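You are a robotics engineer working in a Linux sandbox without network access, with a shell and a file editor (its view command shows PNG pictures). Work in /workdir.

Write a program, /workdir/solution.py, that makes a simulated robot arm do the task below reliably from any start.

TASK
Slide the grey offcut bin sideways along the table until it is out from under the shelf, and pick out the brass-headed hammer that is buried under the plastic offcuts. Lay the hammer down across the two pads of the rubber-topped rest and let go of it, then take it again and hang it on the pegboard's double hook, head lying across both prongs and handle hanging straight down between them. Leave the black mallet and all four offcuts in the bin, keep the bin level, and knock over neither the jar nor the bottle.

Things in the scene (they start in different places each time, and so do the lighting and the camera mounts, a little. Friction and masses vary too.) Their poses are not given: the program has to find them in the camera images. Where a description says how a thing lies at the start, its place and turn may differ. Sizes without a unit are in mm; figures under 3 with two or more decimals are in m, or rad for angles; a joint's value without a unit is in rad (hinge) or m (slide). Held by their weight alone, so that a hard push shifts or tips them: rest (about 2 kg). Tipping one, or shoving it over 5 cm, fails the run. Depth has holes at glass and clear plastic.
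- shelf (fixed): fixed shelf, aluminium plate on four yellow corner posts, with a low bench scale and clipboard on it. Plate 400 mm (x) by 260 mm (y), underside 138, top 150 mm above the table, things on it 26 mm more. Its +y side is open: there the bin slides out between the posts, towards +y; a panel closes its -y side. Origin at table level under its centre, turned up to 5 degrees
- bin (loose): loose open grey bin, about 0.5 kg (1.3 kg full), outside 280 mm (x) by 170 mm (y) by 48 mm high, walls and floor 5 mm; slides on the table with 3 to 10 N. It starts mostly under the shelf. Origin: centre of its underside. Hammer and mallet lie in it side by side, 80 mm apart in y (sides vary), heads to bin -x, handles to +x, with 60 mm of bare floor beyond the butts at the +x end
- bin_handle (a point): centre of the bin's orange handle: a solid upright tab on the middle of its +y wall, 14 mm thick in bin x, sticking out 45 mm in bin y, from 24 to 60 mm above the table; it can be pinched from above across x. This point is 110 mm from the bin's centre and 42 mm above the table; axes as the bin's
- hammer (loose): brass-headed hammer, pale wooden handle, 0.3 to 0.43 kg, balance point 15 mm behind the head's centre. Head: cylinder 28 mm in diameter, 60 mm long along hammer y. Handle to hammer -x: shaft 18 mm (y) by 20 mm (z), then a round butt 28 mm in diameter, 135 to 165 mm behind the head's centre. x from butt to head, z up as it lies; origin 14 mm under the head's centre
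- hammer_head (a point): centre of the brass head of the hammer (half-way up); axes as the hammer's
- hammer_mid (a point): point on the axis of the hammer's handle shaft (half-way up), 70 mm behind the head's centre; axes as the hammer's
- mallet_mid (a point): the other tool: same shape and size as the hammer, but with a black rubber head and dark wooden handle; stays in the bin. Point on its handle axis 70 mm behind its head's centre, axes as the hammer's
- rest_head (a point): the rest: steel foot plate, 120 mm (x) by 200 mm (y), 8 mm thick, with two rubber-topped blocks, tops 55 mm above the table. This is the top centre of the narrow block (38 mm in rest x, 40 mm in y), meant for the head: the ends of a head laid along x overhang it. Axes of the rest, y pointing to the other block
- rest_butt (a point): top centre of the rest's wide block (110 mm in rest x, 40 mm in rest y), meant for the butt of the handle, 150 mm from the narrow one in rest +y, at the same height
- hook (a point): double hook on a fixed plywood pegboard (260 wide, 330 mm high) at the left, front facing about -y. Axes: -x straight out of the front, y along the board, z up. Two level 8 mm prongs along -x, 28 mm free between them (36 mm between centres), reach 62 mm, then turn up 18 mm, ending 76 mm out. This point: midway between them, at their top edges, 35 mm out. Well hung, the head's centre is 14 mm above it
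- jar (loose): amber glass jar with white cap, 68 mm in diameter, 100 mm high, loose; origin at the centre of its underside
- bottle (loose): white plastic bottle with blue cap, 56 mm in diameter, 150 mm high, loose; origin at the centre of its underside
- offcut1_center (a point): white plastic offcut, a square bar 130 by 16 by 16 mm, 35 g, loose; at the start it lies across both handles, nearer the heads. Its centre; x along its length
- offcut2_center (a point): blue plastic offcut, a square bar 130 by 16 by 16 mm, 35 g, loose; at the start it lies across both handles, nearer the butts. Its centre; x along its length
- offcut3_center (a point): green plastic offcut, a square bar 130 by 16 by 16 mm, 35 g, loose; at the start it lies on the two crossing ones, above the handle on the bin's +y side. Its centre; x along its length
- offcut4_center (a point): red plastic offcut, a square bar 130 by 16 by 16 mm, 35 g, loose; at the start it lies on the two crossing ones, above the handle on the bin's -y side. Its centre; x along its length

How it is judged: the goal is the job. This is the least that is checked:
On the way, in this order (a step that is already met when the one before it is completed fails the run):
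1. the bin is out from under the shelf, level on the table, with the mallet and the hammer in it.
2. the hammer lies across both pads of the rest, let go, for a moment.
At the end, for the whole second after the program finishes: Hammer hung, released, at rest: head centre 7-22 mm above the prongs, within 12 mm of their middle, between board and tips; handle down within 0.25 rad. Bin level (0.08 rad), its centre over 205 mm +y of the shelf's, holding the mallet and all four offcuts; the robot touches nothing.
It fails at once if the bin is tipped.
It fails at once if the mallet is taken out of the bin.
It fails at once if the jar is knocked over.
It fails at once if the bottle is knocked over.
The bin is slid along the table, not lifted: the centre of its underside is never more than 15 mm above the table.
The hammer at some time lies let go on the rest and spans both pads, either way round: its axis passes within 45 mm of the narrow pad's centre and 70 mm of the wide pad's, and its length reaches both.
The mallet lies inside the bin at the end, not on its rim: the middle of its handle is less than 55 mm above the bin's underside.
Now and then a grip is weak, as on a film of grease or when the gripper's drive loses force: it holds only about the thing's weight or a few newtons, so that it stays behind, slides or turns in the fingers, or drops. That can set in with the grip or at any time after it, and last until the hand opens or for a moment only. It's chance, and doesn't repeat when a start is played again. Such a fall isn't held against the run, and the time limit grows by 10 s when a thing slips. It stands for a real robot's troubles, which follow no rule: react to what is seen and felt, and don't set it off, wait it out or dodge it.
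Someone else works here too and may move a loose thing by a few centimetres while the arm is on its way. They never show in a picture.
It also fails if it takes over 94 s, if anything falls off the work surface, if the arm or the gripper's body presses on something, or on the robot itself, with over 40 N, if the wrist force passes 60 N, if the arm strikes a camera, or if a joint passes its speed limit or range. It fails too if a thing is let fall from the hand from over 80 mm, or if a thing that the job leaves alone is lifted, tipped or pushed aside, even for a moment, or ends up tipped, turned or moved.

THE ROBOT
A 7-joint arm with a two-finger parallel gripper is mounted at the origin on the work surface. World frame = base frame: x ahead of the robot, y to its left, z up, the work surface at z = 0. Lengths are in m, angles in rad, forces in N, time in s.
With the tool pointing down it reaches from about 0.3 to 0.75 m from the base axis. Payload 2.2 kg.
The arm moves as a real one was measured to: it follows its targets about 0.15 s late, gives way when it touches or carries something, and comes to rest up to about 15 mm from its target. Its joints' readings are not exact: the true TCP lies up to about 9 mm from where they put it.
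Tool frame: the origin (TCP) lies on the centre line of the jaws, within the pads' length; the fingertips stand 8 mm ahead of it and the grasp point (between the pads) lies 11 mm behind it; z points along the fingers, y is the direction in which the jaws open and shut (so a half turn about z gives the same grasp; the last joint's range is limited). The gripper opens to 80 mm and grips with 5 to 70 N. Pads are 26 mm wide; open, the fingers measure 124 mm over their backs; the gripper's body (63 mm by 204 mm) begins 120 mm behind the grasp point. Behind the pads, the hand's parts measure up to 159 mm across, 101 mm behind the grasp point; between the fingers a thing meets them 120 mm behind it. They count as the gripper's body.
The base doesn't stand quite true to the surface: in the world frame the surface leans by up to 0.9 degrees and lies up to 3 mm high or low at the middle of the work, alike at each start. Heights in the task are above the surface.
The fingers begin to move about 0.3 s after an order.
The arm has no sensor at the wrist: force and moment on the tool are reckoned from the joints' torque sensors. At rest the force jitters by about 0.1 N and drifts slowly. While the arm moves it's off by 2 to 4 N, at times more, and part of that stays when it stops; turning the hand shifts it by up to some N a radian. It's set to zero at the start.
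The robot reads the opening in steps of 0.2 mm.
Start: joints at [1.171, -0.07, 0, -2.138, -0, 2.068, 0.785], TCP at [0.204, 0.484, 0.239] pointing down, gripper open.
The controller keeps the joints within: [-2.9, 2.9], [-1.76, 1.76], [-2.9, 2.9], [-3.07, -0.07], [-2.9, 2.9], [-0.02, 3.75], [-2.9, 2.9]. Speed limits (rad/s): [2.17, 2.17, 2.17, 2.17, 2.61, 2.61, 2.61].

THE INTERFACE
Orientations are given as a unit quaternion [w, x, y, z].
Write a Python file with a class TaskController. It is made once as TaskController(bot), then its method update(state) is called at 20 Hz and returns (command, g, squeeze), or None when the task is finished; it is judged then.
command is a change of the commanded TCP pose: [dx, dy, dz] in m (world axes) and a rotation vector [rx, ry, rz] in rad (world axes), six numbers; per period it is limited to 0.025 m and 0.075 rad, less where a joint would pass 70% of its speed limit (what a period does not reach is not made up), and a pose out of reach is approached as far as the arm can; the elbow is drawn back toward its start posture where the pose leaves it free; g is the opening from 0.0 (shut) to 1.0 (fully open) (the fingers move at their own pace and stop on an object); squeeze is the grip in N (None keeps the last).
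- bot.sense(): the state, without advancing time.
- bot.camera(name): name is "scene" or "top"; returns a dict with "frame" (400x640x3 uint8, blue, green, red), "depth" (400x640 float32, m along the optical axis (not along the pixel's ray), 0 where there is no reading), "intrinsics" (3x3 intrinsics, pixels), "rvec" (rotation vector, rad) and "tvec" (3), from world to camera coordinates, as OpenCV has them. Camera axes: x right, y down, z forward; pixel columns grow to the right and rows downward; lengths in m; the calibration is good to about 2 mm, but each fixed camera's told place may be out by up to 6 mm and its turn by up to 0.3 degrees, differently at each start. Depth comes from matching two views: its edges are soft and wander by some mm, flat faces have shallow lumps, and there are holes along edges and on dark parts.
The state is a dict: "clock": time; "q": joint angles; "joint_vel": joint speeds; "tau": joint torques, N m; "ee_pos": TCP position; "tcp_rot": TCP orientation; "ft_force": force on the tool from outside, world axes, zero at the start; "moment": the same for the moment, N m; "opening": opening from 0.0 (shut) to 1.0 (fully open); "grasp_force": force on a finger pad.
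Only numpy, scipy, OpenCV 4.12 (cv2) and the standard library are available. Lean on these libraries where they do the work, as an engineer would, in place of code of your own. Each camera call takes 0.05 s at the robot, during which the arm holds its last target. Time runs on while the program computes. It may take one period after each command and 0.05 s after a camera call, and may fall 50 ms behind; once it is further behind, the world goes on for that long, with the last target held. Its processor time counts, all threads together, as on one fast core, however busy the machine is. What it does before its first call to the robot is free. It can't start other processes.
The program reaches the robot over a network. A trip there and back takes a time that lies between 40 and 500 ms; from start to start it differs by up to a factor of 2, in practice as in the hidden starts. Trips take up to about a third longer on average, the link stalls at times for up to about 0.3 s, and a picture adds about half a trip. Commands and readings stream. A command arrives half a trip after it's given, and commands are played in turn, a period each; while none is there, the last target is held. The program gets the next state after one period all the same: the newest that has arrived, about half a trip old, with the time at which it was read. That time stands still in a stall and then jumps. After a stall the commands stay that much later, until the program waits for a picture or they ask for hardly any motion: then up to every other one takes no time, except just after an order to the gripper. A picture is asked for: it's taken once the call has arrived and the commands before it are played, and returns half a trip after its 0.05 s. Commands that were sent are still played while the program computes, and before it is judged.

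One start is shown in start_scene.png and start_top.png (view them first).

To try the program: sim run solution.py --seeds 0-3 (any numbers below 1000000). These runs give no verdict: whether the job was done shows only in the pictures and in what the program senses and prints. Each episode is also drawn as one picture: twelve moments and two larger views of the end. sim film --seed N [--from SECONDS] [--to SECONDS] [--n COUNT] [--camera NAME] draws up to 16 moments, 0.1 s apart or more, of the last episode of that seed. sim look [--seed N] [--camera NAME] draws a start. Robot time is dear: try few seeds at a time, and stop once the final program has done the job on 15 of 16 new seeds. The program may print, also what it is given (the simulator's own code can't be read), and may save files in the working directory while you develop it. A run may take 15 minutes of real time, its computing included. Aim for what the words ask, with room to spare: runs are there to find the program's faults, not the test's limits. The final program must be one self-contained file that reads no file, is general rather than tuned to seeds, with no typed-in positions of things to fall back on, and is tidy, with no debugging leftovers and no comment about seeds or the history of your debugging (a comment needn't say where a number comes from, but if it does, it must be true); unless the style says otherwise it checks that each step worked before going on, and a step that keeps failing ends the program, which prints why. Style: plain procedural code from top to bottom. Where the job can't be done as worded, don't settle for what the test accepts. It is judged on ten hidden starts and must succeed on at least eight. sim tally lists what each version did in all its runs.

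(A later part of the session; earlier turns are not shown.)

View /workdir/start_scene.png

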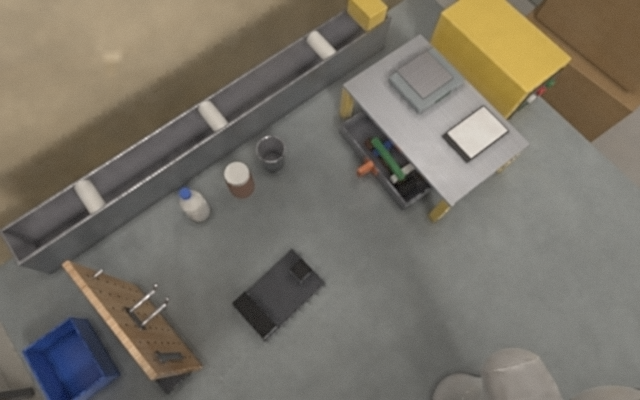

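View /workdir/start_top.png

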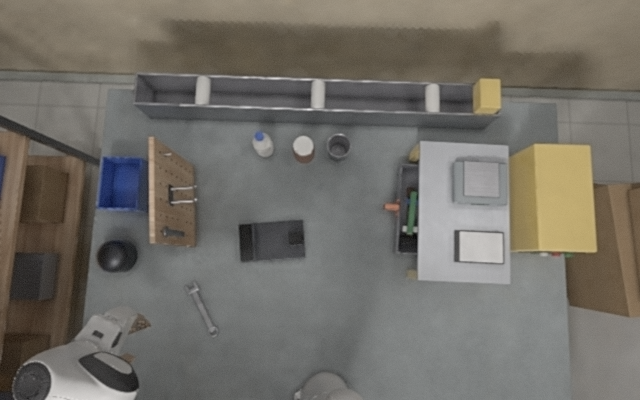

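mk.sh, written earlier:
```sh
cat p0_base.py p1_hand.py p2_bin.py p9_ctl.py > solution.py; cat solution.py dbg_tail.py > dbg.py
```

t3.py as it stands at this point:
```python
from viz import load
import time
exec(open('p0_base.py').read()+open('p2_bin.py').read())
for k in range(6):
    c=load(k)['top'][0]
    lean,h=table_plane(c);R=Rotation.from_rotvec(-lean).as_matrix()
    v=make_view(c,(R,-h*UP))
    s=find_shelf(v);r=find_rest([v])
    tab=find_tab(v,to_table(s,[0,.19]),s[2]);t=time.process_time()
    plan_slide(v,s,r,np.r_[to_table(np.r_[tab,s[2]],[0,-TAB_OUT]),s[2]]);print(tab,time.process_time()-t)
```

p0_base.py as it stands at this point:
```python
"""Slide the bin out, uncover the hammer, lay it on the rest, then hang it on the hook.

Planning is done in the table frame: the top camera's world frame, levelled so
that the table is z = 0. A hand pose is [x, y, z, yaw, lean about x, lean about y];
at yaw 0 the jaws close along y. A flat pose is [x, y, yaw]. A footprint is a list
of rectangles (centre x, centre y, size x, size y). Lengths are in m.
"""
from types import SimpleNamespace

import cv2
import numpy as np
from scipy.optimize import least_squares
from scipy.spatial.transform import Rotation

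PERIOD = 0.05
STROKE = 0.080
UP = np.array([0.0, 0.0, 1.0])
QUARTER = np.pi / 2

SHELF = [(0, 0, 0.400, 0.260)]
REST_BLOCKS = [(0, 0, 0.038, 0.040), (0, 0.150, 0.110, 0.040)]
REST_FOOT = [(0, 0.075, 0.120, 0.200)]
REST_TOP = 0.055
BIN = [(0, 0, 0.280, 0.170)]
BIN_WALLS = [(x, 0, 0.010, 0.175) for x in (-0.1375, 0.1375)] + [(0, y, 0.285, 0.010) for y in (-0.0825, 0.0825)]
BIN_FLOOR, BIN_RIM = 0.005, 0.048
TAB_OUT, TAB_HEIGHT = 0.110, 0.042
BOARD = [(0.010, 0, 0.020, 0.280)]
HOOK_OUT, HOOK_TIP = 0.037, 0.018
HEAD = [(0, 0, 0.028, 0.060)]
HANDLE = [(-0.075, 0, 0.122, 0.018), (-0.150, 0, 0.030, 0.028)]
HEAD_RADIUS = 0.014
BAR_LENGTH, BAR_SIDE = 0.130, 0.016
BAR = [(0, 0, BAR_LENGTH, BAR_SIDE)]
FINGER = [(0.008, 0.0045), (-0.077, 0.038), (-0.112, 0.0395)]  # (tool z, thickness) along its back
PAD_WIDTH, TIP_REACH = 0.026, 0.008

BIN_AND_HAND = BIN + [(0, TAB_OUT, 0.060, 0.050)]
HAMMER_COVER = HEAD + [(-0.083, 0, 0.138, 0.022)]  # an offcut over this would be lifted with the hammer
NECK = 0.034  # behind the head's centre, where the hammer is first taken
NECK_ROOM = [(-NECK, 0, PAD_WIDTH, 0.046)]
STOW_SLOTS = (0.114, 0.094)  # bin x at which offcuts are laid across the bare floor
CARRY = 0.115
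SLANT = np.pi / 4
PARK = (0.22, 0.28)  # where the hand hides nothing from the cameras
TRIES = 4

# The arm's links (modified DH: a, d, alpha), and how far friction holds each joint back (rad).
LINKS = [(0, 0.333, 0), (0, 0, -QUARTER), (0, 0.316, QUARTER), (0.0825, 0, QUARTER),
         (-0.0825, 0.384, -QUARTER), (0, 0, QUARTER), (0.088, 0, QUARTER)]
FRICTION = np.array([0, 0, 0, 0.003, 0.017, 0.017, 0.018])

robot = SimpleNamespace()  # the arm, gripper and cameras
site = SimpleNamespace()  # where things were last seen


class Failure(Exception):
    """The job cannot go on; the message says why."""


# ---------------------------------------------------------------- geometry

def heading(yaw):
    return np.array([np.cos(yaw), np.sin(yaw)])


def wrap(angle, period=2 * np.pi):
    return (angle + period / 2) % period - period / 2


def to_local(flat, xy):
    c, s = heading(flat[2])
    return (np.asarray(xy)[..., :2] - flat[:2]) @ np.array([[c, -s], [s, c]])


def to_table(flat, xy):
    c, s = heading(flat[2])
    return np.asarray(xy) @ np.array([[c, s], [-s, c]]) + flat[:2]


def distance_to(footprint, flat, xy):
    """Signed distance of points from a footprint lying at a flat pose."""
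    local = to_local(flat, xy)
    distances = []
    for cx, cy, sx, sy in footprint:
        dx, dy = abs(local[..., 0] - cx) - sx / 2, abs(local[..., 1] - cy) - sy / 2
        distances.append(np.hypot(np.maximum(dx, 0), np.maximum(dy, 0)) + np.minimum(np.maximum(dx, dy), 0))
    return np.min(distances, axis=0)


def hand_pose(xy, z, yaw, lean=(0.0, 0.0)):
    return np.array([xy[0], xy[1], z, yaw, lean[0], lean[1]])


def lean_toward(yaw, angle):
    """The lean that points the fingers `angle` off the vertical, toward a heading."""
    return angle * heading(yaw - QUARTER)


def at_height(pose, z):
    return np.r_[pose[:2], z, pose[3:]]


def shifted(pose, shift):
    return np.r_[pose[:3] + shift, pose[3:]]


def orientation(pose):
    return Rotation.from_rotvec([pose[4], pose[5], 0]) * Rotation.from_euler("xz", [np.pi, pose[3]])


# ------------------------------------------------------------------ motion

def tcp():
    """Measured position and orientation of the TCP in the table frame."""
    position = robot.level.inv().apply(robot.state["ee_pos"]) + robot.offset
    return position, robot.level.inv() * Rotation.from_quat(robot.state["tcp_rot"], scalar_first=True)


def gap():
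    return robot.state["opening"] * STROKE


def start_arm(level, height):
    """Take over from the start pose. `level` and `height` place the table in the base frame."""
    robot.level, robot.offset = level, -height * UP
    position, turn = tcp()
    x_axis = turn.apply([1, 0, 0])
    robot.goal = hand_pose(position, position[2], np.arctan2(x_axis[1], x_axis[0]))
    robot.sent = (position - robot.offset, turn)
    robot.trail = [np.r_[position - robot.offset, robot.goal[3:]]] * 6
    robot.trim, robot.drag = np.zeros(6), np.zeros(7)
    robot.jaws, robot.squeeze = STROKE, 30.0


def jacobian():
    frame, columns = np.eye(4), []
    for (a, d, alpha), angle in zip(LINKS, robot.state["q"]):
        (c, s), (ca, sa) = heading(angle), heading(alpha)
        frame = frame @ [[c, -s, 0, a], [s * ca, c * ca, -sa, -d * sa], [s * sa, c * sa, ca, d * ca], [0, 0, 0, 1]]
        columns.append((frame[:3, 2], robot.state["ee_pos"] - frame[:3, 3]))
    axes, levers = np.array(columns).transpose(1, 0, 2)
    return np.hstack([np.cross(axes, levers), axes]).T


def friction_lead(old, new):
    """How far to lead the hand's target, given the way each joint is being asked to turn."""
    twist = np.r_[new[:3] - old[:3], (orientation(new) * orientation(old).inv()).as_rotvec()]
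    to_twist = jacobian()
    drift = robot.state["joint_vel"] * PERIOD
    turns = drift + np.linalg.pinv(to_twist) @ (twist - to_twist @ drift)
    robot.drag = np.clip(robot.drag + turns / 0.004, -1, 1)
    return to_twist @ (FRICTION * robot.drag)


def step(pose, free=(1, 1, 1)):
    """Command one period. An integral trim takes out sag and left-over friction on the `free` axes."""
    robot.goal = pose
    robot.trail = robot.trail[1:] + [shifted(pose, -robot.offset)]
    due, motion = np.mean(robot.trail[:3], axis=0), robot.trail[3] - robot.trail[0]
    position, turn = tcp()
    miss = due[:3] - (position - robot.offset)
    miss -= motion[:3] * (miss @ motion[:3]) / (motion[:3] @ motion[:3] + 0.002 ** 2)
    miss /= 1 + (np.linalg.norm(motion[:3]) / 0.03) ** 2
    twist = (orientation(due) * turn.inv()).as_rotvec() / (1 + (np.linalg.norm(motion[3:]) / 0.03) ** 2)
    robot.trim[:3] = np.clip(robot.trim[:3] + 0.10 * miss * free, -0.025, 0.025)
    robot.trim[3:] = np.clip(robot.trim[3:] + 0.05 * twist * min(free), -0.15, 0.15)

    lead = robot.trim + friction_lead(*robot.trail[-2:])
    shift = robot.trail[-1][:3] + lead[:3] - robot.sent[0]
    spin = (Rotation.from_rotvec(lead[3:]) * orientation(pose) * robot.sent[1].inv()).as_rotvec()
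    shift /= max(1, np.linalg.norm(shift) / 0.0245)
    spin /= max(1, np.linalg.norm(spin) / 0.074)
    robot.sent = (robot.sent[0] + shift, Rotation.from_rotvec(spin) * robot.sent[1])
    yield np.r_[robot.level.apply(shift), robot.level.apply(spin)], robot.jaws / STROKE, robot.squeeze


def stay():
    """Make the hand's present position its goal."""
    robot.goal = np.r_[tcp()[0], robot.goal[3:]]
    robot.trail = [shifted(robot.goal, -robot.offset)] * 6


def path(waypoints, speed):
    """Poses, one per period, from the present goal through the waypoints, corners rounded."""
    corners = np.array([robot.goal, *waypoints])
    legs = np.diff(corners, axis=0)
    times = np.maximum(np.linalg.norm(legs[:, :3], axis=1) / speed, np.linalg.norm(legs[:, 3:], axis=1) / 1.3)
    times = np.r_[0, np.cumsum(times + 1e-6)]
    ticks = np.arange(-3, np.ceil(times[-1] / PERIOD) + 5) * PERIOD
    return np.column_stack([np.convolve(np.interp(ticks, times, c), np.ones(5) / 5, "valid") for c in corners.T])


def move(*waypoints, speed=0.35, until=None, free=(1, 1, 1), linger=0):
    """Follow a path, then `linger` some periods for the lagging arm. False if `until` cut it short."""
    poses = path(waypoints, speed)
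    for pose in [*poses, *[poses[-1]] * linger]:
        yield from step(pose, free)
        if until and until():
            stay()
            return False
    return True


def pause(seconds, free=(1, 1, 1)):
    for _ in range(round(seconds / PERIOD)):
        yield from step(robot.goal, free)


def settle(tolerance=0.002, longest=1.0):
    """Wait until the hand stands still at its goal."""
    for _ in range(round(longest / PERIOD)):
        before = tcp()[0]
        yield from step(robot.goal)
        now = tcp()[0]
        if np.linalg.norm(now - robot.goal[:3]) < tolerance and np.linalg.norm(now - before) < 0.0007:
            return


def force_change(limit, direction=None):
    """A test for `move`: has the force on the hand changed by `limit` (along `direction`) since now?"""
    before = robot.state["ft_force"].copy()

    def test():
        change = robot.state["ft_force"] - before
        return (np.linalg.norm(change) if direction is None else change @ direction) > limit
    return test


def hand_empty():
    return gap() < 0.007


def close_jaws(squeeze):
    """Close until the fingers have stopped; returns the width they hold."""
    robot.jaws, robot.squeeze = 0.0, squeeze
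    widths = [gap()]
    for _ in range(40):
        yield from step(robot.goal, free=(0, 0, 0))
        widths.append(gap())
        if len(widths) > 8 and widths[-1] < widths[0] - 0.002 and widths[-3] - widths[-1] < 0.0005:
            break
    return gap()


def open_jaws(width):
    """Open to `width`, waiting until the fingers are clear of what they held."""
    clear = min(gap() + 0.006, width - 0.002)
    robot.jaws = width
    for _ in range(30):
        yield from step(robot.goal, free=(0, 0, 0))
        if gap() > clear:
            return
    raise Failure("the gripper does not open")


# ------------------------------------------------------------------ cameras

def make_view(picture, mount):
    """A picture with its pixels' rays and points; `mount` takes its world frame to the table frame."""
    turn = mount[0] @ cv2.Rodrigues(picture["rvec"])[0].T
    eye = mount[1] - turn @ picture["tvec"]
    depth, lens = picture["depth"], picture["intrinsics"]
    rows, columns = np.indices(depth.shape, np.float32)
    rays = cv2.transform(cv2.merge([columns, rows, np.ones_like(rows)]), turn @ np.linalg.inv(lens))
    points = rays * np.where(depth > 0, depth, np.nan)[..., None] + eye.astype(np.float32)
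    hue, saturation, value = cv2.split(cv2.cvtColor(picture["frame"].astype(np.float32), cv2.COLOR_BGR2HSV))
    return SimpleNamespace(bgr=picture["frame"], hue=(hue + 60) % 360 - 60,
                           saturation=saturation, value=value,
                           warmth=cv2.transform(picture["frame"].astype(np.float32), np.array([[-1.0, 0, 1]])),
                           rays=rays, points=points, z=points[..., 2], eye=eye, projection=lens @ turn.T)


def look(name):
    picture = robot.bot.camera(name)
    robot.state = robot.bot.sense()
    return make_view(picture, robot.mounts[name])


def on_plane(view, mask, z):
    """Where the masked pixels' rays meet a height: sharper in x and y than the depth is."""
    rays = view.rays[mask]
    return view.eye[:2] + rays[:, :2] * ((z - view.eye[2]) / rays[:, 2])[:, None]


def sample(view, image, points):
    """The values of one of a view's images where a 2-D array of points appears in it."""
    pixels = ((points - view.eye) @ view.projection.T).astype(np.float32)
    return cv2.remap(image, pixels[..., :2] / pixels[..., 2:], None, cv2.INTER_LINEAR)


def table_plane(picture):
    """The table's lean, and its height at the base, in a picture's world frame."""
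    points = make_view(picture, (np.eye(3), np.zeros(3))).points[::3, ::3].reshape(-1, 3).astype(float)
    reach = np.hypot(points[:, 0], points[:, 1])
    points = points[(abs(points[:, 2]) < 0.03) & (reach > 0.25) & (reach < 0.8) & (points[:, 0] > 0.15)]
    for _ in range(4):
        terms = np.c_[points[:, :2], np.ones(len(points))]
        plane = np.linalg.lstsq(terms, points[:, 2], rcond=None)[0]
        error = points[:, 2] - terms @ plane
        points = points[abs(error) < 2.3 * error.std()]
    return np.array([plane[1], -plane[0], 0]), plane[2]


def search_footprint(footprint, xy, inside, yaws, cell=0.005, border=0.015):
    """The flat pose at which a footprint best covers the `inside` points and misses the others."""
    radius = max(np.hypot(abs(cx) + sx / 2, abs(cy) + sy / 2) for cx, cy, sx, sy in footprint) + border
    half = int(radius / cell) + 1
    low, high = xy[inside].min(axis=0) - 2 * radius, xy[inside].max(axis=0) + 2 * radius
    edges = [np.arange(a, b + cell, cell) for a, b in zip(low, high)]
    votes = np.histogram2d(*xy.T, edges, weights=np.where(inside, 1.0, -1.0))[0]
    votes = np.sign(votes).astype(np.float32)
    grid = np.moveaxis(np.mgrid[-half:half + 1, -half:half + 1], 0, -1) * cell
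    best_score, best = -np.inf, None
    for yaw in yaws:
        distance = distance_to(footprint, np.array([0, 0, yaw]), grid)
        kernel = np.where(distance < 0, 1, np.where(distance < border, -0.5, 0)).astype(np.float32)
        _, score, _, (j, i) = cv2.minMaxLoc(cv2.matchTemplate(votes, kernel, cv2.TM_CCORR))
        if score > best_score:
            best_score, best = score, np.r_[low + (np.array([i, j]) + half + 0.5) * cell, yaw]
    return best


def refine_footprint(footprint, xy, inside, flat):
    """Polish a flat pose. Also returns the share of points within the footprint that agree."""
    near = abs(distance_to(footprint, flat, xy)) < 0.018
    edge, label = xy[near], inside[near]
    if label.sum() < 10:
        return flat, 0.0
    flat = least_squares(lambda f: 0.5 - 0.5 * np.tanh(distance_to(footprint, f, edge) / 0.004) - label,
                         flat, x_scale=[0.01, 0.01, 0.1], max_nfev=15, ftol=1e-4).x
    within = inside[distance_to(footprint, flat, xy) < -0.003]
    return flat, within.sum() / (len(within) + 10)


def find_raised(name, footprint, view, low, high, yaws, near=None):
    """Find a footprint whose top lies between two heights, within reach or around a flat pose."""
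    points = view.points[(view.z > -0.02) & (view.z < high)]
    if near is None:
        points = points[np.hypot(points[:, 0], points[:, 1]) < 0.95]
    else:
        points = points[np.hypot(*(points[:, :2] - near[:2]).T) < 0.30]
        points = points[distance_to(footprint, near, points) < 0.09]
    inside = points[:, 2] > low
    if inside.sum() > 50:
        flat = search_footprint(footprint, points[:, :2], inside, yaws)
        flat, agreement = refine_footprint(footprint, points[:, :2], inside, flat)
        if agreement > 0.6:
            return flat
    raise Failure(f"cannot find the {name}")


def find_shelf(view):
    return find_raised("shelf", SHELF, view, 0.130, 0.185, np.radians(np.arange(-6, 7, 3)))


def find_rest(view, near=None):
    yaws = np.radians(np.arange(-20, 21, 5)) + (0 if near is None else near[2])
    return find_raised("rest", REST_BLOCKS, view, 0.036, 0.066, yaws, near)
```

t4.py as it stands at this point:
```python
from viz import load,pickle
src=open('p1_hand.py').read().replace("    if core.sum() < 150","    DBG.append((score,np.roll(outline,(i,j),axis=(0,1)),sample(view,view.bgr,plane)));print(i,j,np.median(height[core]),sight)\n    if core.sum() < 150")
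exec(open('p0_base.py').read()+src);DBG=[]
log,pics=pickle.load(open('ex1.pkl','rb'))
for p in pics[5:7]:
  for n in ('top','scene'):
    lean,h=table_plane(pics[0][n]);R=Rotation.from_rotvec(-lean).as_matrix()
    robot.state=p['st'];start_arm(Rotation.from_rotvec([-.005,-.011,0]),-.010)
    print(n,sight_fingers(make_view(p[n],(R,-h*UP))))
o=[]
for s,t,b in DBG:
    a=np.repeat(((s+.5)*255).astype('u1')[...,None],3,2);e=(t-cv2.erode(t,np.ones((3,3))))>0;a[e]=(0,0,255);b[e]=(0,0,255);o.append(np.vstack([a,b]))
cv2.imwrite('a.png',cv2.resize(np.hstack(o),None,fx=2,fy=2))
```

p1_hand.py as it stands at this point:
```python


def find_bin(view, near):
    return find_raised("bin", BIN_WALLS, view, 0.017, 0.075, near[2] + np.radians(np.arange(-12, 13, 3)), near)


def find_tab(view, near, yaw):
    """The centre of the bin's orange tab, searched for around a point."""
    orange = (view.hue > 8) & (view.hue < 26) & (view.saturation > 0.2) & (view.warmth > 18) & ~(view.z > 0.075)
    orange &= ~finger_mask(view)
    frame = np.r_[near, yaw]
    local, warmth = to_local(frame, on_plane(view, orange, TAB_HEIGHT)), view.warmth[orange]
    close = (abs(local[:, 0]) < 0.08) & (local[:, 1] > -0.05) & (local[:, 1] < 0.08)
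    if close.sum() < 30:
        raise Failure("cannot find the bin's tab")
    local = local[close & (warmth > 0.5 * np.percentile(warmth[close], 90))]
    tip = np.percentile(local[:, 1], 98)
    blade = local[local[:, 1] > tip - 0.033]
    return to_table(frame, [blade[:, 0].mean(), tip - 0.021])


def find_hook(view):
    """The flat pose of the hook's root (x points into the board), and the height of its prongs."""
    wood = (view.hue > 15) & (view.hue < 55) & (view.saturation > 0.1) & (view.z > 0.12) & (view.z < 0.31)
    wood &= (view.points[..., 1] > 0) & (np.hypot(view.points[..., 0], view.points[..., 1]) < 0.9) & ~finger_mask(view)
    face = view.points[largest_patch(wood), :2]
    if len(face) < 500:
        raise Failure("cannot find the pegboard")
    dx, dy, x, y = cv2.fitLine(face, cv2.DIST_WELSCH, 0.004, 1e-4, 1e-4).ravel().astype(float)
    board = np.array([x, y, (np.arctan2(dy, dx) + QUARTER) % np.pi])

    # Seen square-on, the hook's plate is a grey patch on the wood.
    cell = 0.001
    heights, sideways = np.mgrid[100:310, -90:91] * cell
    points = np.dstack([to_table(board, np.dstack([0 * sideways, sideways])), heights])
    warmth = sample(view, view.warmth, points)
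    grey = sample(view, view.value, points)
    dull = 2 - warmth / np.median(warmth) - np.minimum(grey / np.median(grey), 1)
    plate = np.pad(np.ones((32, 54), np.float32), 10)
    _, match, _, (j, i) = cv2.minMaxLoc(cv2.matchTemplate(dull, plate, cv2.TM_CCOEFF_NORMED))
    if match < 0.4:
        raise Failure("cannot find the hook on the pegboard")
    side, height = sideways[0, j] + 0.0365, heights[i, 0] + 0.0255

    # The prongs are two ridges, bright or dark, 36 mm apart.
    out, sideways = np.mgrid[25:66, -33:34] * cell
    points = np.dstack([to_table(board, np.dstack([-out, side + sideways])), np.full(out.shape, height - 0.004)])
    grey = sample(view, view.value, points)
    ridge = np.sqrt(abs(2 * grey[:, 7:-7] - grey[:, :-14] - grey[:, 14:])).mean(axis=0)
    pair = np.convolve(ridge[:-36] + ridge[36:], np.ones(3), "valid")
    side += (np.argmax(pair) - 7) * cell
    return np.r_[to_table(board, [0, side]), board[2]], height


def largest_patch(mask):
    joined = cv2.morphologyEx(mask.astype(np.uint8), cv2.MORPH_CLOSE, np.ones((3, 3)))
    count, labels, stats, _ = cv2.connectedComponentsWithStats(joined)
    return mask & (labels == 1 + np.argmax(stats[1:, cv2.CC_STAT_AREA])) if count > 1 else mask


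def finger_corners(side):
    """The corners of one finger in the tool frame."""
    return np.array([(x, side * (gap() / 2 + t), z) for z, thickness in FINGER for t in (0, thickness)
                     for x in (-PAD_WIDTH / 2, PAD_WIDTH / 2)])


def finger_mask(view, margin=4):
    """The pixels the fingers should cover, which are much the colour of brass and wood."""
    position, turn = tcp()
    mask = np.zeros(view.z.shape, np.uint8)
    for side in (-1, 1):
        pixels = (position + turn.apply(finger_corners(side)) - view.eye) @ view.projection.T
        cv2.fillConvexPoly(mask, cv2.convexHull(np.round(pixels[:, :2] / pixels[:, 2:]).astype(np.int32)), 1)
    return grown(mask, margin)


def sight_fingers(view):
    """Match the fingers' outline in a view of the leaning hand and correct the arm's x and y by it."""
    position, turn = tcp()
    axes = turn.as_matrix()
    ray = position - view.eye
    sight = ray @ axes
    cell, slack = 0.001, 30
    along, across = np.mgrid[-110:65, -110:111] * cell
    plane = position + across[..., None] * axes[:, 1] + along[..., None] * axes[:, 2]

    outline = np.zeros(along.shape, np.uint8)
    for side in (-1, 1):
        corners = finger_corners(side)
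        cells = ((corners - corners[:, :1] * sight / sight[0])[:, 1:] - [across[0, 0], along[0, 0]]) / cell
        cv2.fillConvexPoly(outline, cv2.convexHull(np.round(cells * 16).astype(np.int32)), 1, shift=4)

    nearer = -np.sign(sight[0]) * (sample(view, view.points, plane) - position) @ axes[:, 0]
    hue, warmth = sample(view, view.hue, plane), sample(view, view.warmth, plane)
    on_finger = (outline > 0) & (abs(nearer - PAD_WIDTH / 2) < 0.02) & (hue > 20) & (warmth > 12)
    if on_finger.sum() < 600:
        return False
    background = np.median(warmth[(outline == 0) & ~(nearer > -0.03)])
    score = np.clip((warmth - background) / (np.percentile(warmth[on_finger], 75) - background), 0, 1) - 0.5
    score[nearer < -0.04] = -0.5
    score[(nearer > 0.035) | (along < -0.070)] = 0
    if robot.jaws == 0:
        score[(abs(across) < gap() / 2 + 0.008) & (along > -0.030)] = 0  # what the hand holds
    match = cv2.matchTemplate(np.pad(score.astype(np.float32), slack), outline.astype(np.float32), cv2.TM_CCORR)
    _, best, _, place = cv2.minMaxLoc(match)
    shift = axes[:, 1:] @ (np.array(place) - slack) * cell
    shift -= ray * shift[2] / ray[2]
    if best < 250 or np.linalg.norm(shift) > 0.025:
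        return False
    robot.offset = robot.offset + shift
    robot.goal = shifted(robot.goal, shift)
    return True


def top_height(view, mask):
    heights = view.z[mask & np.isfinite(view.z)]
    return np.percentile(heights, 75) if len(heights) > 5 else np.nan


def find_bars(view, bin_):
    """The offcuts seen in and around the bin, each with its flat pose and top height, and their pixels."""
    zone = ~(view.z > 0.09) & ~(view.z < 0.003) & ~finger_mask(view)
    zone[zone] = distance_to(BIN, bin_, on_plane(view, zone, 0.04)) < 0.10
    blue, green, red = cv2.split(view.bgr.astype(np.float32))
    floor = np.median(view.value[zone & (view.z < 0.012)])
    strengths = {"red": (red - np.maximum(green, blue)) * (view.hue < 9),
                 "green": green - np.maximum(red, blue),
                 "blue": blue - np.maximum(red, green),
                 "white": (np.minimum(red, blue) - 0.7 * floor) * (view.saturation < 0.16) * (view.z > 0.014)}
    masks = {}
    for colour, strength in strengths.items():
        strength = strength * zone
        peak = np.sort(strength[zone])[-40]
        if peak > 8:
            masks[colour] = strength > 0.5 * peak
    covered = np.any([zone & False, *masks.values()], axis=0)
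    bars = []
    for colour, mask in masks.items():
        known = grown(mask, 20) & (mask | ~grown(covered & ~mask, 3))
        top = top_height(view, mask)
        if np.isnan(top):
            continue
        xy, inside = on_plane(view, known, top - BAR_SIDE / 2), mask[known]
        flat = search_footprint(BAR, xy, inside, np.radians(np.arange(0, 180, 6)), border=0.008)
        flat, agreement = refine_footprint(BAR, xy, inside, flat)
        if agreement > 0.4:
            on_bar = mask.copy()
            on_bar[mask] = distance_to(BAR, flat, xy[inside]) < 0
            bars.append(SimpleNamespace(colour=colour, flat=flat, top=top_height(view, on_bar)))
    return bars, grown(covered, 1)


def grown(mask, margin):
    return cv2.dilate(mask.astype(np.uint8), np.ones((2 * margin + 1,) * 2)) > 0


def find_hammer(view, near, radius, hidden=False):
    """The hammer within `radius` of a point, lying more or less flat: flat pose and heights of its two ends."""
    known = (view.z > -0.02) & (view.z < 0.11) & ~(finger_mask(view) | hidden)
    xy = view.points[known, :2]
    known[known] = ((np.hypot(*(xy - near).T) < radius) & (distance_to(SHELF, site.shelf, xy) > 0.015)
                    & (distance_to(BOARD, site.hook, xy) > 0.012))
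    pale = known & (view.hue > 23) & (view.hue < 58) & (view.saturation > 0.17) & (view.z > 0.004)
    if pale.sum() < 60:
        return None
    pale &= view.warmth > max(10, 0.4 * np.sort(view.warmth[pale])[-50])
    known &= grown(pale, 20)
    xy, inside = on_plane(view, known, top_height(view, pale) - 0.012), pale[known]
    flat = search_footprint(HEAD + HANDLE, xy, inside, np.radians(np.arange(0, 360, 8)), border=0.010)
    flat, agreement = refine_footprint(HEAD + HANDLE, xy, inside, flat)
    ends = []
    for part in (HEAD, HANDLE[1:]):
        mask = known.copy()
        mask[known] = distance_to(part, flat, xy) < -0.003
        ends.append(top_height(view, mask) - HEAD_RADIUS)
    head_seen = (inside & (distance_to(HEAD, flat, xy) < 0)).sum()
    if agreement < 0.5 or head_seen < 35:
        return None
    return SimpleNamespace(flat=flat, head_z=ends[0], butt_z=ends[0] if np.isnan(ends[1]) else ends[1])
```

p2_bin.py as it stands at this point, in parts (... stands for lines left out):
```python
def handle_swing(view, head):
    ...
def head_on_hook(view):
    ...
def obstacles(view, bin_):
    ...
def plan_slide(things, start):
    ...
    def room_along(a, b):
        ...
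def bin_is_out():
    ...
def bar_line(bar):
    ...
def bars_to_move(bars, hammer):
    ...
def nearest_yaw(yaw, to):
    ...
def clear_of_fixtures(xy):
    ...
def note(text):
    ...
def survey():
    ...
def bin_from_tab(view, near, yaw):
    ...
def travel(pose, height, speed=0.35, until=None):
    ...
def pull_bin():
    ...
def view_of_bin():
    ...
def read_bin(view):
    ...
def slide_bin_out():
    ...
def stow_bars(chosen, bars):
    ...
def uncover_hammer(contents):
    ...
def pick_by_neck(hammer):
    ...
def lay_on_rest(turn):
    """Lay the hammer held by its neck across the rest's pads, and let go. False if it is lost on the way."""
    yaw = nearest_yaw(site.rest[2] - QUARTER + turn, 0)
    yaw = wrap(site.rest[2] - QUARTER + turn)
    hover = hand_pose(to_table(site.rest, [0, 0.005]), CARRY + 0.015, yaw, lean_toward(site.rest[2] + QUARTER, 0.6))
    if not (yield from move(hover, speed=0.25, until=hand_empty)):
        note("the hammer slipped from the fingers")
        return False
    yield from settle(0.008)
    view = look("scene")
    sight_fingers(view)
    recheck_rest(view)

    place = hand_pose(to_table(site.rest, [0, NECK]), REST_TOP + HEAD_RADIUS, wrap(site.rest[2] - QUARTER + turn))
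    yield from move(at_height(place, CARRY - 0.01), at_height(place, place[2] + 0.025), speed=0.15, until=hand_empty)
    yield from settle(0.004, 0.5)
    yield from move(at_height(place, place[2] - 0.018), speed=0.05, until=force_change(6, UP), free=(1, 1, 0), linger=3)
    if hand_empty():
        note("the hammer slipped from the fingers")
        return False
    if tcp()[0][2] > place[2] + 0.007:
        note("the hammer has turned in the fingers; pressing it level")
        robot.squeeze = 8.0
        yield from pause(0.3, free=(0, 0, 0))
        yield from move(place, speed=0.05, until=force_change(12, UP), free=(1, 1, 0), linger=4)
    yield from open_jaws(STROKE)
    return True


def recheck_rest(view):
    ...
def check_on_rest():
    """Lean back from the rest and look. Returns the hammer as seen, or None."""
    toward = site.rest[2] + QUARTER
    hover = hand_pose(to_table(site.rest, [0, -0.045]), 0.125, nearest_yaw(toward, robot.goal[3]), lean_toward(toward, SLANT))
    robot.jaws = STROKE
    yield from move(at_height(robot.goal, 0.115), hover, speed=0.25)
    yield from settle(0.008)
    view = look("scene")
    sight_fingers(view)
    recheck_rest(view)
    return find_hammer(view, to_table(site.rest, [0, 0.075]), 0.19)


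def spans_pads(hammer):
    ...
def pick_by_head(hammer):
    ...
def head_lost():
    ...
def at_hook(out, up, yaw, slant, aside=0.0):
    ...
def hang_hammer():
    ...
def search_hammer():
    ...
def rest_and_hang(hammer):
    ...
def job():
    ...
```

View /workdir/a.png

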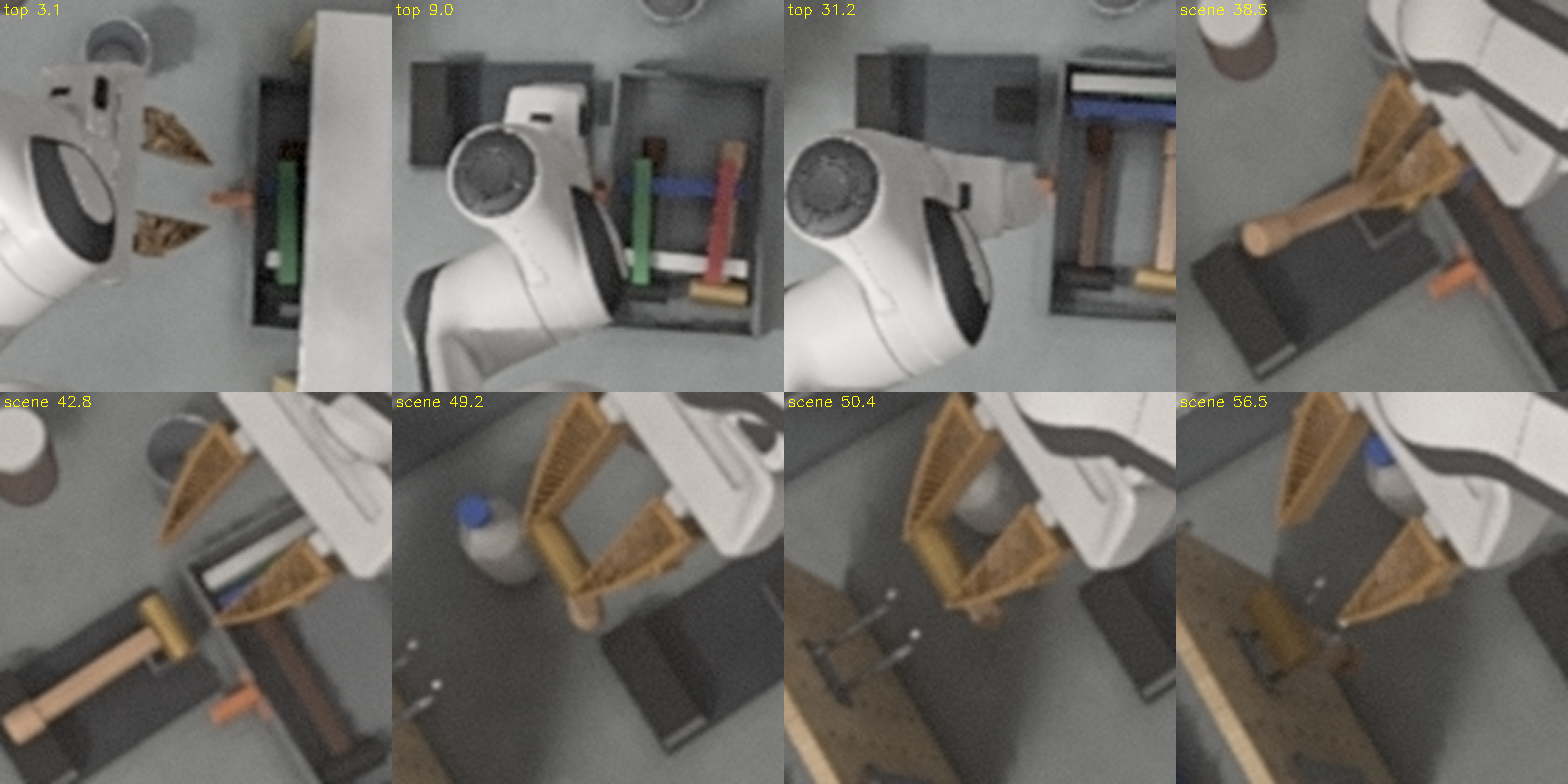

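```bash
cd /workdir; python3 - <<'E'
s=open('p0_base.py').read()
s=s.replace("FINGER = [(0.008, 0.0045), (-0.077, 0.038), (-0.112, 0.0395)]  # (tool z, thickness) along its back","FINGER = [(0.008, 0.0065), (-0.077, 0.040), (-0.112, 0.0415)]  # its outline in a picture: (tool z, thickness)")
s=s.replace("(0.114, 0.094)","(0.112, 0.092)")
open('p0_base.py','w').write(s)
s=open('p1_hand.py').read()
s=s.replace("return np.r_[to_table(board, [0, side]), board[2]], height","return np.r_[to_table(board, [0, side]), board[2]], height + 0.006").replace("height - 0.004)","height + 0.002)")
open('p1_hand.py','w').write(s)
s=open('p2_bin.py').read()
s=s.replace("    yaw = nearest_yaw(site.rest[2] - QUARTER + turn, 0)\n","")
s=s.replace("""    view = look("scene")
    sight_fingers(view)
    recheck_rest(view)

    place""","""    recheck_rest(look("scene"))

    place""")
open('p2_bin.py','w').write(s)
E
cat >> dbg_tail.py <<'E'
_oj=open_jaws
def open_jaws(w):
    if w==STROKE:
        p=tcp()[0]
        print('      [release] z',round(p[2],4),'hook-rel',to_local(site.hook,p),round(p[2]-site.hook_z,4),'F',robot.state['ft_force'])
    yield from _oj(w)
E
sh mk.sh; sim run dbg.py --seeds 2-9 | grep -v "find_rest\|drawn"
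```

```text
seed 2: ran (63.37 s, 0.72 s of it while the program computed)
  peaks (forces smoothed over 0.04 s; joint_speed as a share of its limit): {'wrist_N': 15.1, 'joint_speed': 0.74}; upsets: ['rest was moved 19 mm at 8.3 s']
  printed:
          [find_hook] (array([0.4798, 0.3777, 1.6908]), np.float64(0.2215))
          [sight_fingers] (True, array([0.0015, 0.005 , 0.0087]))
          [find_bin] (array([ 0.5594, -0.0936, -0.0634]), array([-0.0139,  0.2605]))
          [find_bars] red(-26 -44 0.04 z59) green(-13 39 -0.10 z59) blue(18 7 1.53 z43) white(143 -20 1.57 z32)
          [find_hammer] (array([ 0.4586, -0.1273,  3.0352]), 0.0179, 0.029)
      9.3 s  the bin is out
     15.2 s  green offcut moved
     20.8 s  red offcut moved
     24.7 s  blue offcut moved
     25.8 s  the fingers met something above the white offcut
          [find_bin] (array([ 0.5626, -0.0954, -0.0853]), array([-0.0106,  0.259 ]))
          [find_bars] red(85 3 1.54 z19) blue(117 2 1.60 z33) white(-62 -1 1.56 z42)
          [find_hammer] (array([ 0.4638, -0.1268,  3.0338]), 0.0151, 0.0166)
     32.9 s  white offcut moved
          [find_bin] (array([ 0.5608, -0.0949, -0.0694]), array([-0.0124,  0.2594]))
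          [find_bars] red(84 -1 1.57 z25) blue(126 -0 1.57 z35) white(100 1 1.55 z34)
          [find_hammer] (array([ 0.4644, -0.1273,  3.0389]), 0.0172, 0.0174)
     42.1 s  the rest has been moved
          [release] z 0.0699 hook-rel [-0.2737  0.0002] -0.1516 F [-1.3078  0.4876  1.6789]
          [sight_fingers] (True, array([0.0056, 0.0115, 0.0074]))
          [find_hammer] (array([0.5114, 0.0718, 4.6675]), 0.067, 0.0671)
     46.8 s  the hammer lies on the rest
          [handle_swing] 0.0
          [sight_fingers] (True, array([0.0033, 0.0091, 0.0074]))
          [release] z 0.2364 hook-rel [-0.0315 -0.0018] 0.0149 F [-2.9664 -0.8644  1.463 ]
     60.0 s  the hammer hangs on the hook
    tag 5398 end 61.9917
seed 3: ran (66.45 s, 0.74 s of it while the program computed)
  peaks (forces smoothed over 0.04 s; joint_speed as a share of its limit): {'wrist_N': 18.08, 'joint_speed': 0.75}
  printed:
          [find_hook] (array([0.5877, 0.4393, 1.679 ]), np.float64(0.2215))
          [sight_fingers] (True, array([-0.006 ,  0.0003,  0.0095]))
          [find_bin] (array([ 0.449 , -0.1069,  0.0197]), array([-0.0102,  0.2824]))
          [find_bars] red(-17 -44 0.05 z59) green(-19 38 -0.10 z60) blue(23 -5 1.63 z40) white(-64 -4 1.53 z44)
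          [find_hammer] (array([ 0.3548, -0.1517,  3.1804]), 0.0208, 0.0213)
      9.0 s  the bin is out
     12.5 s  lost the green offcut
          [find_bin] (array([ 0.4494, -0.107 ,  0.0294]), array([-0.0098,  0.2822]))
          [find_bars] red(-18 -44 0.04 z58) green(-19 40 -0.06 z59) blue(23 -5 1.63 z39) white(-64 4 1.52 z44)
          [find_hammer] (array([ 0.3543, -0.1518,  3.174 ]), 0.0202, 0.0201)
     16.1 s  lost the green offcut
          [find_bin] (array([ 0.4498, -0.1079,  0.0286]), array([-0.0094,  0.2814]))
          [find_bars] red(-18 -43 0.04 z59) green(-19 41 -0.01 z60) blue(22 -4 1.62 z40) white(-64 5 1.54 z44)
          [find_hammer] (array([ 0.3543, -0.1516,  3.1695]), 0.022, 0.0166)
     22.1 s  green offcut moved
     27.7 s  red offcut moved
     32.1 s  white offcut moved
     36.0 s  blue offcut moved
          [find_bin] (array([ 0.4521, -0.1075,  0.0353]), array([-0.0071,  0.2817]))
          [find_bars] red(80 -0 1.64 z23) blue(100 1 1.58 z33) white(120 -5 1.58 z33)
          [find_hammer] (array([ 0.3592, -0.1514,  3.1772]), 0.0183, 0.0144)
          [release] z 0.0705 hook-rel [-0.265   0.0315] -0.151 F [-1.9076 -2.6459  5.2326]
          [sight_fingers] (True, array([-0.0012,  0.0007,  0.0075]))
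          [find_hammer] (array([0.5839, 0.137 , 4.6508]), 0.0671, 0.0669)
     49.3 s  the hammer lies on the rest
          [handle_swing] 0.0
          [sight_fingers] (True, array([-0.0034,  0.0012,  0.0075]))
          [release] z 0.2375 hook-rel [-0.0312 -0.0031] 0.016 F [-1.1342 -2.4548  0.7926]
     63.1 s  the hammer hangs on the hook
    tag 8601 end 65.0833
seed 4: ran (59.97 s, 0.57 s of it while the program computed)
  peaks (forces smoothed over 0.04 s; joint_speed as a share of its limit): {'wrist_N': 24.26, 'joint_speed': 0.75}
  printed:
          [find_hook] (array([0.5449, 0.372 , 1.6336]), np.float64(0.2155))
          [sight_fingers] (True, array([-0.0092,  0.0036,  0.0101]))
          [find_bin] (array([ 0.5395, -0.0475, -0.0622]), array([-0.0143,  0.2514]))
          [find_bars] red(-26 -40 0.11 z56) green(-22 41 -0.04 z57) blue(22 2 1.57 z38) white(-65 -6 1.59 z42)
          [find_hammer] (array([ 0.444 , -0.0006,  3.0651]), 0.0202, 0.0218)
      9.6 s  the bin is out
     15.4 s  green offcut moved
     20.9 s  red offcut moved
     25.4 s  white offcut moved
     29.3 s  blue offcut moved
          [find_bin] (array([ 0.5421, -0.0464, -0.0701]), array([-0.0117,  0.2526]))
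          [find_bars] blue(88 2 1.56 z35) white(117 1 1.59 z33)
          [find_hammer] (array([ 0.4492, -0.0004,  3.0721]), 0.0191, 0.0166)
          [release] z 0.0679 hook-rel [-0.2199  0.0747] -0.1476 F [-0.6317 -1.363   5.178 ]
          [sight_fingers] (True, array([-0.0078,  0.0076,  0.0057]))
          [find_hammer] (array([0.4819, 0.1132, 4.7087]), 0.0675, 0.0674)
     43.0 s  the hammer lies on the rest
          [handle_swing] 0.0
          [sight_fingers] (True, array([-0.0103,  0.006 ,  0.0057]))
          [release] z 0.2381 hook-rel [-0.0299 -0.0031] 0.0226 F [1.6103 0.3069 3.0272]
     56.6 s  the hammer hangs on the hook
    tag 8880 end 58.5917
seed 5: ran (58.43 s, 0.69 s of it while the program computed)
  peaks (forces smoothed over 0.04 s; joint_speed as a share of its limit): {'wrist_N': 18.34, 'joint_speed': 0.74}
  printed:
          [find_hook] (array([0.482 , 0.4381, 1.5719]), np.float64(0.2185))
          [sight_fingers] (True, array([-0.0062,  0.0047,  0.0109]))
          [find_bin] (array([ 0.5218, -0.0149, -0.0606]), array([-0.0118,  0.2831]))
          [find_bars] red(-26 -39 0.02 z56) green(-15 36 0.10 z55) blue(17 5 1.58 z44) white(-66 -8 1.57 z43)
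          [find_hammer] (array([ 0.4226, -0.0487,  3.0548]), 0.02, 0.016)
      9.3 s  the bin is out
     14.8 s  red offcut moved
     20.3 s  green offcut moved
     24.0 s  blue offcut moved
     28.3 s  white offcut moved
          [find_bin] (array([ 0.5262, -0.0149, -0.0628]), array([-0.0074,  0.2833]))
          [find_bars] red(98 -7 1.61 z26) green(78 2 1.61 z22) blue(116 3 1.57 z34) white(86 9 1.54 z33)
          [find_hammer] (array([ 0.4273, -0.0495,  3.0574]), 0.0159, 0.0189)
          [release] z 0.07 hook-rel [-0.2328 -0.067 ] -0.1485 F [-3.2744 -1.6628  4.3967]
          [sight_fingers] (True, array([-0.002 ,  0.0073,  0.0075]))
          [find_hammer] (array([0.5523, 0.169 , 4.7757]), 0.0663, 0.0665)
     41.1 s  the hammer lies on the rest
          [handle_swing] 0.0
          [sight_fingers] (True, array([-0.0042,  0.0044,  0.0075]))
          [release] z 0.2403 hook-rel [-0.0305 -0.0021] 0.0218 F [ 1.8382 -5.5755 -3.4302]
     55.1 s  the hammer hangs on the hook
    tag 5383 end 57.0917
seed 6: ran (63.43 s, 0.58 s of it while the program computed)
  peaks (forces smoothed over 0.04 s; joint_speed as a share of its limit): {'wrist_N': 14.94, 'joint_speed': 0.74}
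  printed:
          [find_hook] (array([0.448 , 0.4225, 1.5249]), np.float64(0.2215))
          [sight_fingers] (True, array([-0.007 , -0.0004,  0.0058]))
          [find_bin] (array([ 0.4745, -0.0897, -0.0332]), array([-0.0133,  0.2824]))
          [find_bars] red(-20 -42 0.01 z56) green(-23 33 -0.05 z57) blue(16 -8 1.62 z40) white(-67 -5 1.61 z41)
          [find_hammer] (array([ 0.3723, -0.1301,  3.1518]), 0.0194, 0.0233)
      9.2 s  the bin is out
     14.9 s  green offcut moved
     18.4 s  lost the red offcut
          [find_bin] (array([ 0.4791, -0.0924, -0.0187]), array([-0.0087,  0.2798]))
          [find_bars] red(-20 -37 0.04 z56) green(109 2 1.55 z22) blue(15 -6 1.61 z40) white(-67 5 1.59 z41)
          [find_hammer] (array([ 0.3768, -0.1303,  3.16  ]), 0.0184, 0.0199)
     24.7 s  red offcut moved
     29.1 s  white offcut moved
     32.9 s  blue offcut moved
          [find_bin] (array([ 0.4791, -0.0913, -0.027 ]), array([-0.0087,  0.2809]))
          [find_bars] blue(111 -0 1.63 z36) white(83 2 1.58 z35)
          [find_hammer] (array([ 0.3783, -0.1298,  3.1724]), 0.0175, 0.0166)
          [release] z 0.0712 hook-rel [-0.2538 -0.1089] -0.1503 F [-4.6733 -0.6715  5.0183]
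          [sight_fingers] (True, array([-0.0103, -0.    ,  0.008 ]))
          [find_hammer] (array([0.5435, 0.1305, 4.8654]), 0.0664, 0.0677)
     46.7 s  the hammer lies on the rest
          [handle_swing] 0.0
          [sight_fingers] (True, array([-0.0129, -0.0023,  0.008 ]))
          [release] z 0.2426 hook-rel [-0.0362 -0.0019] 0.0211 F [-1.7805 -4.2816 -2.8895]
     60.1 s  the hammer hangs on the hook
    tag 5146 end 62.0833
seed 7: ran (68.22 s, 0.82 s of it while the program computed)
  peaks (forces smoothed over 0.04 s; joint_speed as a share of its limit): {'wrist_N': 15.31, 'joint_speed': 0.75}
  printed:
          [find_hook] (array([0.4929, 0.4043, 1.509 ]), np.float64(0.2225))
          [sight_fingers] (True, array([-0.0051,  0.0036,  0.0132]))
      7.4 s  the tab slipped from the fingers
          [find_bin] (array([ 0.5966, -0.2242, -0.0122]), array([-0.0067,  0.0918]))
          [find_bin] (array([ 0.5966, -0.2249, -0.0293]), array([-0.0068,  0.091 ]))
          [sight_fingers] (True, array([-0.0055,  0.002 ,  0.007 ]))
          [find_bin] (array([ 0.5608, -0.03  , -0.0088]), array([-0.0497,  0.2845]))
          [find_bars] red(-21 -41 -0.12 z58) green(-21 40 0.02 z57) blue(16 1 1.50 z42) white(-64 2 1.52 z42)
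          [find_hammer] (array([0.4659, 0.0116, 3.0993]), 0.0171, 0.0192)
     17.9 s  the bin is out
     23.7 s  red offcut moved
     29.3 s  green offcut moved
     33.1 s  blue offcut moved
     37.4 s  white offcut moved
          [find_bin] (array([ 0.563 , -0.0295, -0.0175]), array([-0.0476,  0.2851]))
          [find_bars] blue(118 2 1.60 z36) white(90 4 1.58 z33)
          [find_hammer] (array([0.4716, 0.011 , 3.1022]), 0.0181, 0.0171)
          [release] z 0.0698 hook-rel [-0.2333 -0.0038] -0.1527 F [-2.0375  0.3761  3.7003]
          [sight_fingers] (True, array([-0.0026,  0.0026,  0.0073]))
          [find_hammer] (array([0.4812, 0.1322, 4.6772]), 0.0664, 0.0669)
     51.4 s  the hammer lies on the rest
          [handle_swing] 0.0
          [sight_fingers] (True, array([-0.004 , -0.001 ,  0.0073]))
          [release] z 0.2379 hook-rel [-0.0302 -0.0021] 0.0154 F [-2.2818 -3.6845 -1.9807]
     64.9 s  the hammer hangs on the hook
    tag 3287 end 66.8667
seed 8: ran (58.03 s, 0.54 s of it while the program computed)
  peaks (forces smoothed over 0.04 s; joint_speed as a share of its limit): {'wrist_N': 15.46, 'joint_speed': 0.75}
  printed:
          [find_hook] (array([0.5264, 0.379 , 1.712 ]), np.float64(0.2195))
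          [sight_fingers] (True, array([-0.006 ,  0.0003,  0.0105]))
          [find_bin] (array([ 0.5344, -0.0916,  0.0063]), array([0.0331, 0.2779]))
          [find_bars] red(-21 -40 -0.09 z58) green(-27 38 0.04 z57) blue(17 -7 1.51 z39) white(-64 -7 1.61 z41)
          [find_hammer] (array([ 0.436 , -0.1358,  3.1251]), 0.0183, 0.0267)
      9.2 s  the bin is out
     15.0 s  red offcut moved
     20.6 s  green offcut moved
     24.9 s  white offcut moved
     28.8 s  blue offcut moved
          [find_bin] (array([ 0.5384, -0.0931,  0.0167]), array([0.0371, 0.2762]))
          [find_bars] red(106 -10 1.60 z27) blue(88 4 1.55 z33) white(117 6 1.57 z34)
          [find_hammer] (array([ 0.4409, -0.1355,  3.1248]), 0.0156, 0.0183)
          [release] z 0.071 hook-rel [-0.2531  0.1031] -0.1485 F [-0.8962  2.3781  3.2055]
          [sight_fingers] (True, array([-0.0034,  0.0043,  0.0073]))
          [find_hammer] (array([0.4575, 0.0794, 4.6903]), 0.0689, 0.0673)
     41.6 s  the hammer lies on the rest
          [handle_swing] 0.0
          [sight_fingers] (True, array([-0.0054,  0.004 ,  0.0073]))
          [release] z 0.2377 hook-rel [-0.0302 -0.0037] 0.0182 F [2.2338 4.6884 0.6529]
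     54.7 s  the hammer hangs on the hook
    tag 8736 end 56.6833
seed 9: ran (62.47 s, 0.78 s of it while the program computed)
  peaks (forces smoothed over 0.04 s; joint_speed as a share of its limit): {'wrist_N': 17.09, 'joint_speed': 0.74}; upsets: ['rest was moved 22 mm at 7.9 s']
  printed:
          [find_hook] (array([0.5311, 0.4391, 1.5321]), np.float64(0.2245))
          [sight_fingers] (True, array([0.0007, 0.0072, 0.0075]))
          [find_bin] (array([ 0.4517, -0.0369,  0.0574]), array([-0.0667,  0.2714]))
          [find_bars] red(-25 -42 0.01 z58) green(-15 42 0.11 z57) blue(21 7 1.62 z41) white(-65 -4 1.55 z45)
          [find_hammer] (array([ 0.3556, -0.0808,  3.1429]), 0.0225, 0.0189)
      9.3 s  the bin is out
     12.7 s  lost the red offcut
          [find_bin] (array([ 0.4511, -0.0374,  0.0556]), array([-0.0673,  0.271 ]))
          [find_bars] red(-24 -42 0.05 z57) green(-14 42 0.11 z55) blue(22 6 1.62 z42) white(-64 -2 1.53 z43)
          [find_hammer] (array([ 0.3556, -0.082 ,  3.1561]), 0.0221, 0.0206)
     19.0 s  red offcut moved
     24.5 s  green offcut moved
     28.9 s  white offcut moved
     32.6 s  blue offcut moved
          [find_bin] (array([ 0.4516, -0.0368,  0.0632]), array([-0.0668,  0.2716]))
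          [find_bars] red(110 -13 1.54 z30) blue(92 -2 1.57 z31) white(118 -2 1.58 z35)
          [find_hammer] (array([ 0.3575, -0.0818,  3.1584]), 0.0197, 0.0135)
     41.2 s  the rest has been moved
          [release] z 0.0695 hook-rel [-0.292   0.0003] -0.155 F [-2.3318 -0.0877  2.8966]
          [sight_fingers] (True, array([0.0016, 0.007 , 0.0077]))
          [find_hammer] (array([0.5139, 0.1105, 4.5794]), 0.0668, 0.0677)
     45.8 s  the hammer lies on the rest
          [handle_swing] 0.0
          [sight_fingers] (True, array([0.0001, 0.0053, 0.0077]))
          [release] z 0.2358 hook-rel [-0.0332 -0.0011] 0.0113 F [-3.1256  0.4144 -0.1962]
     59.1 s  the hammer hangs on the hook
    tag 7713 end 61.1167
8 run
```

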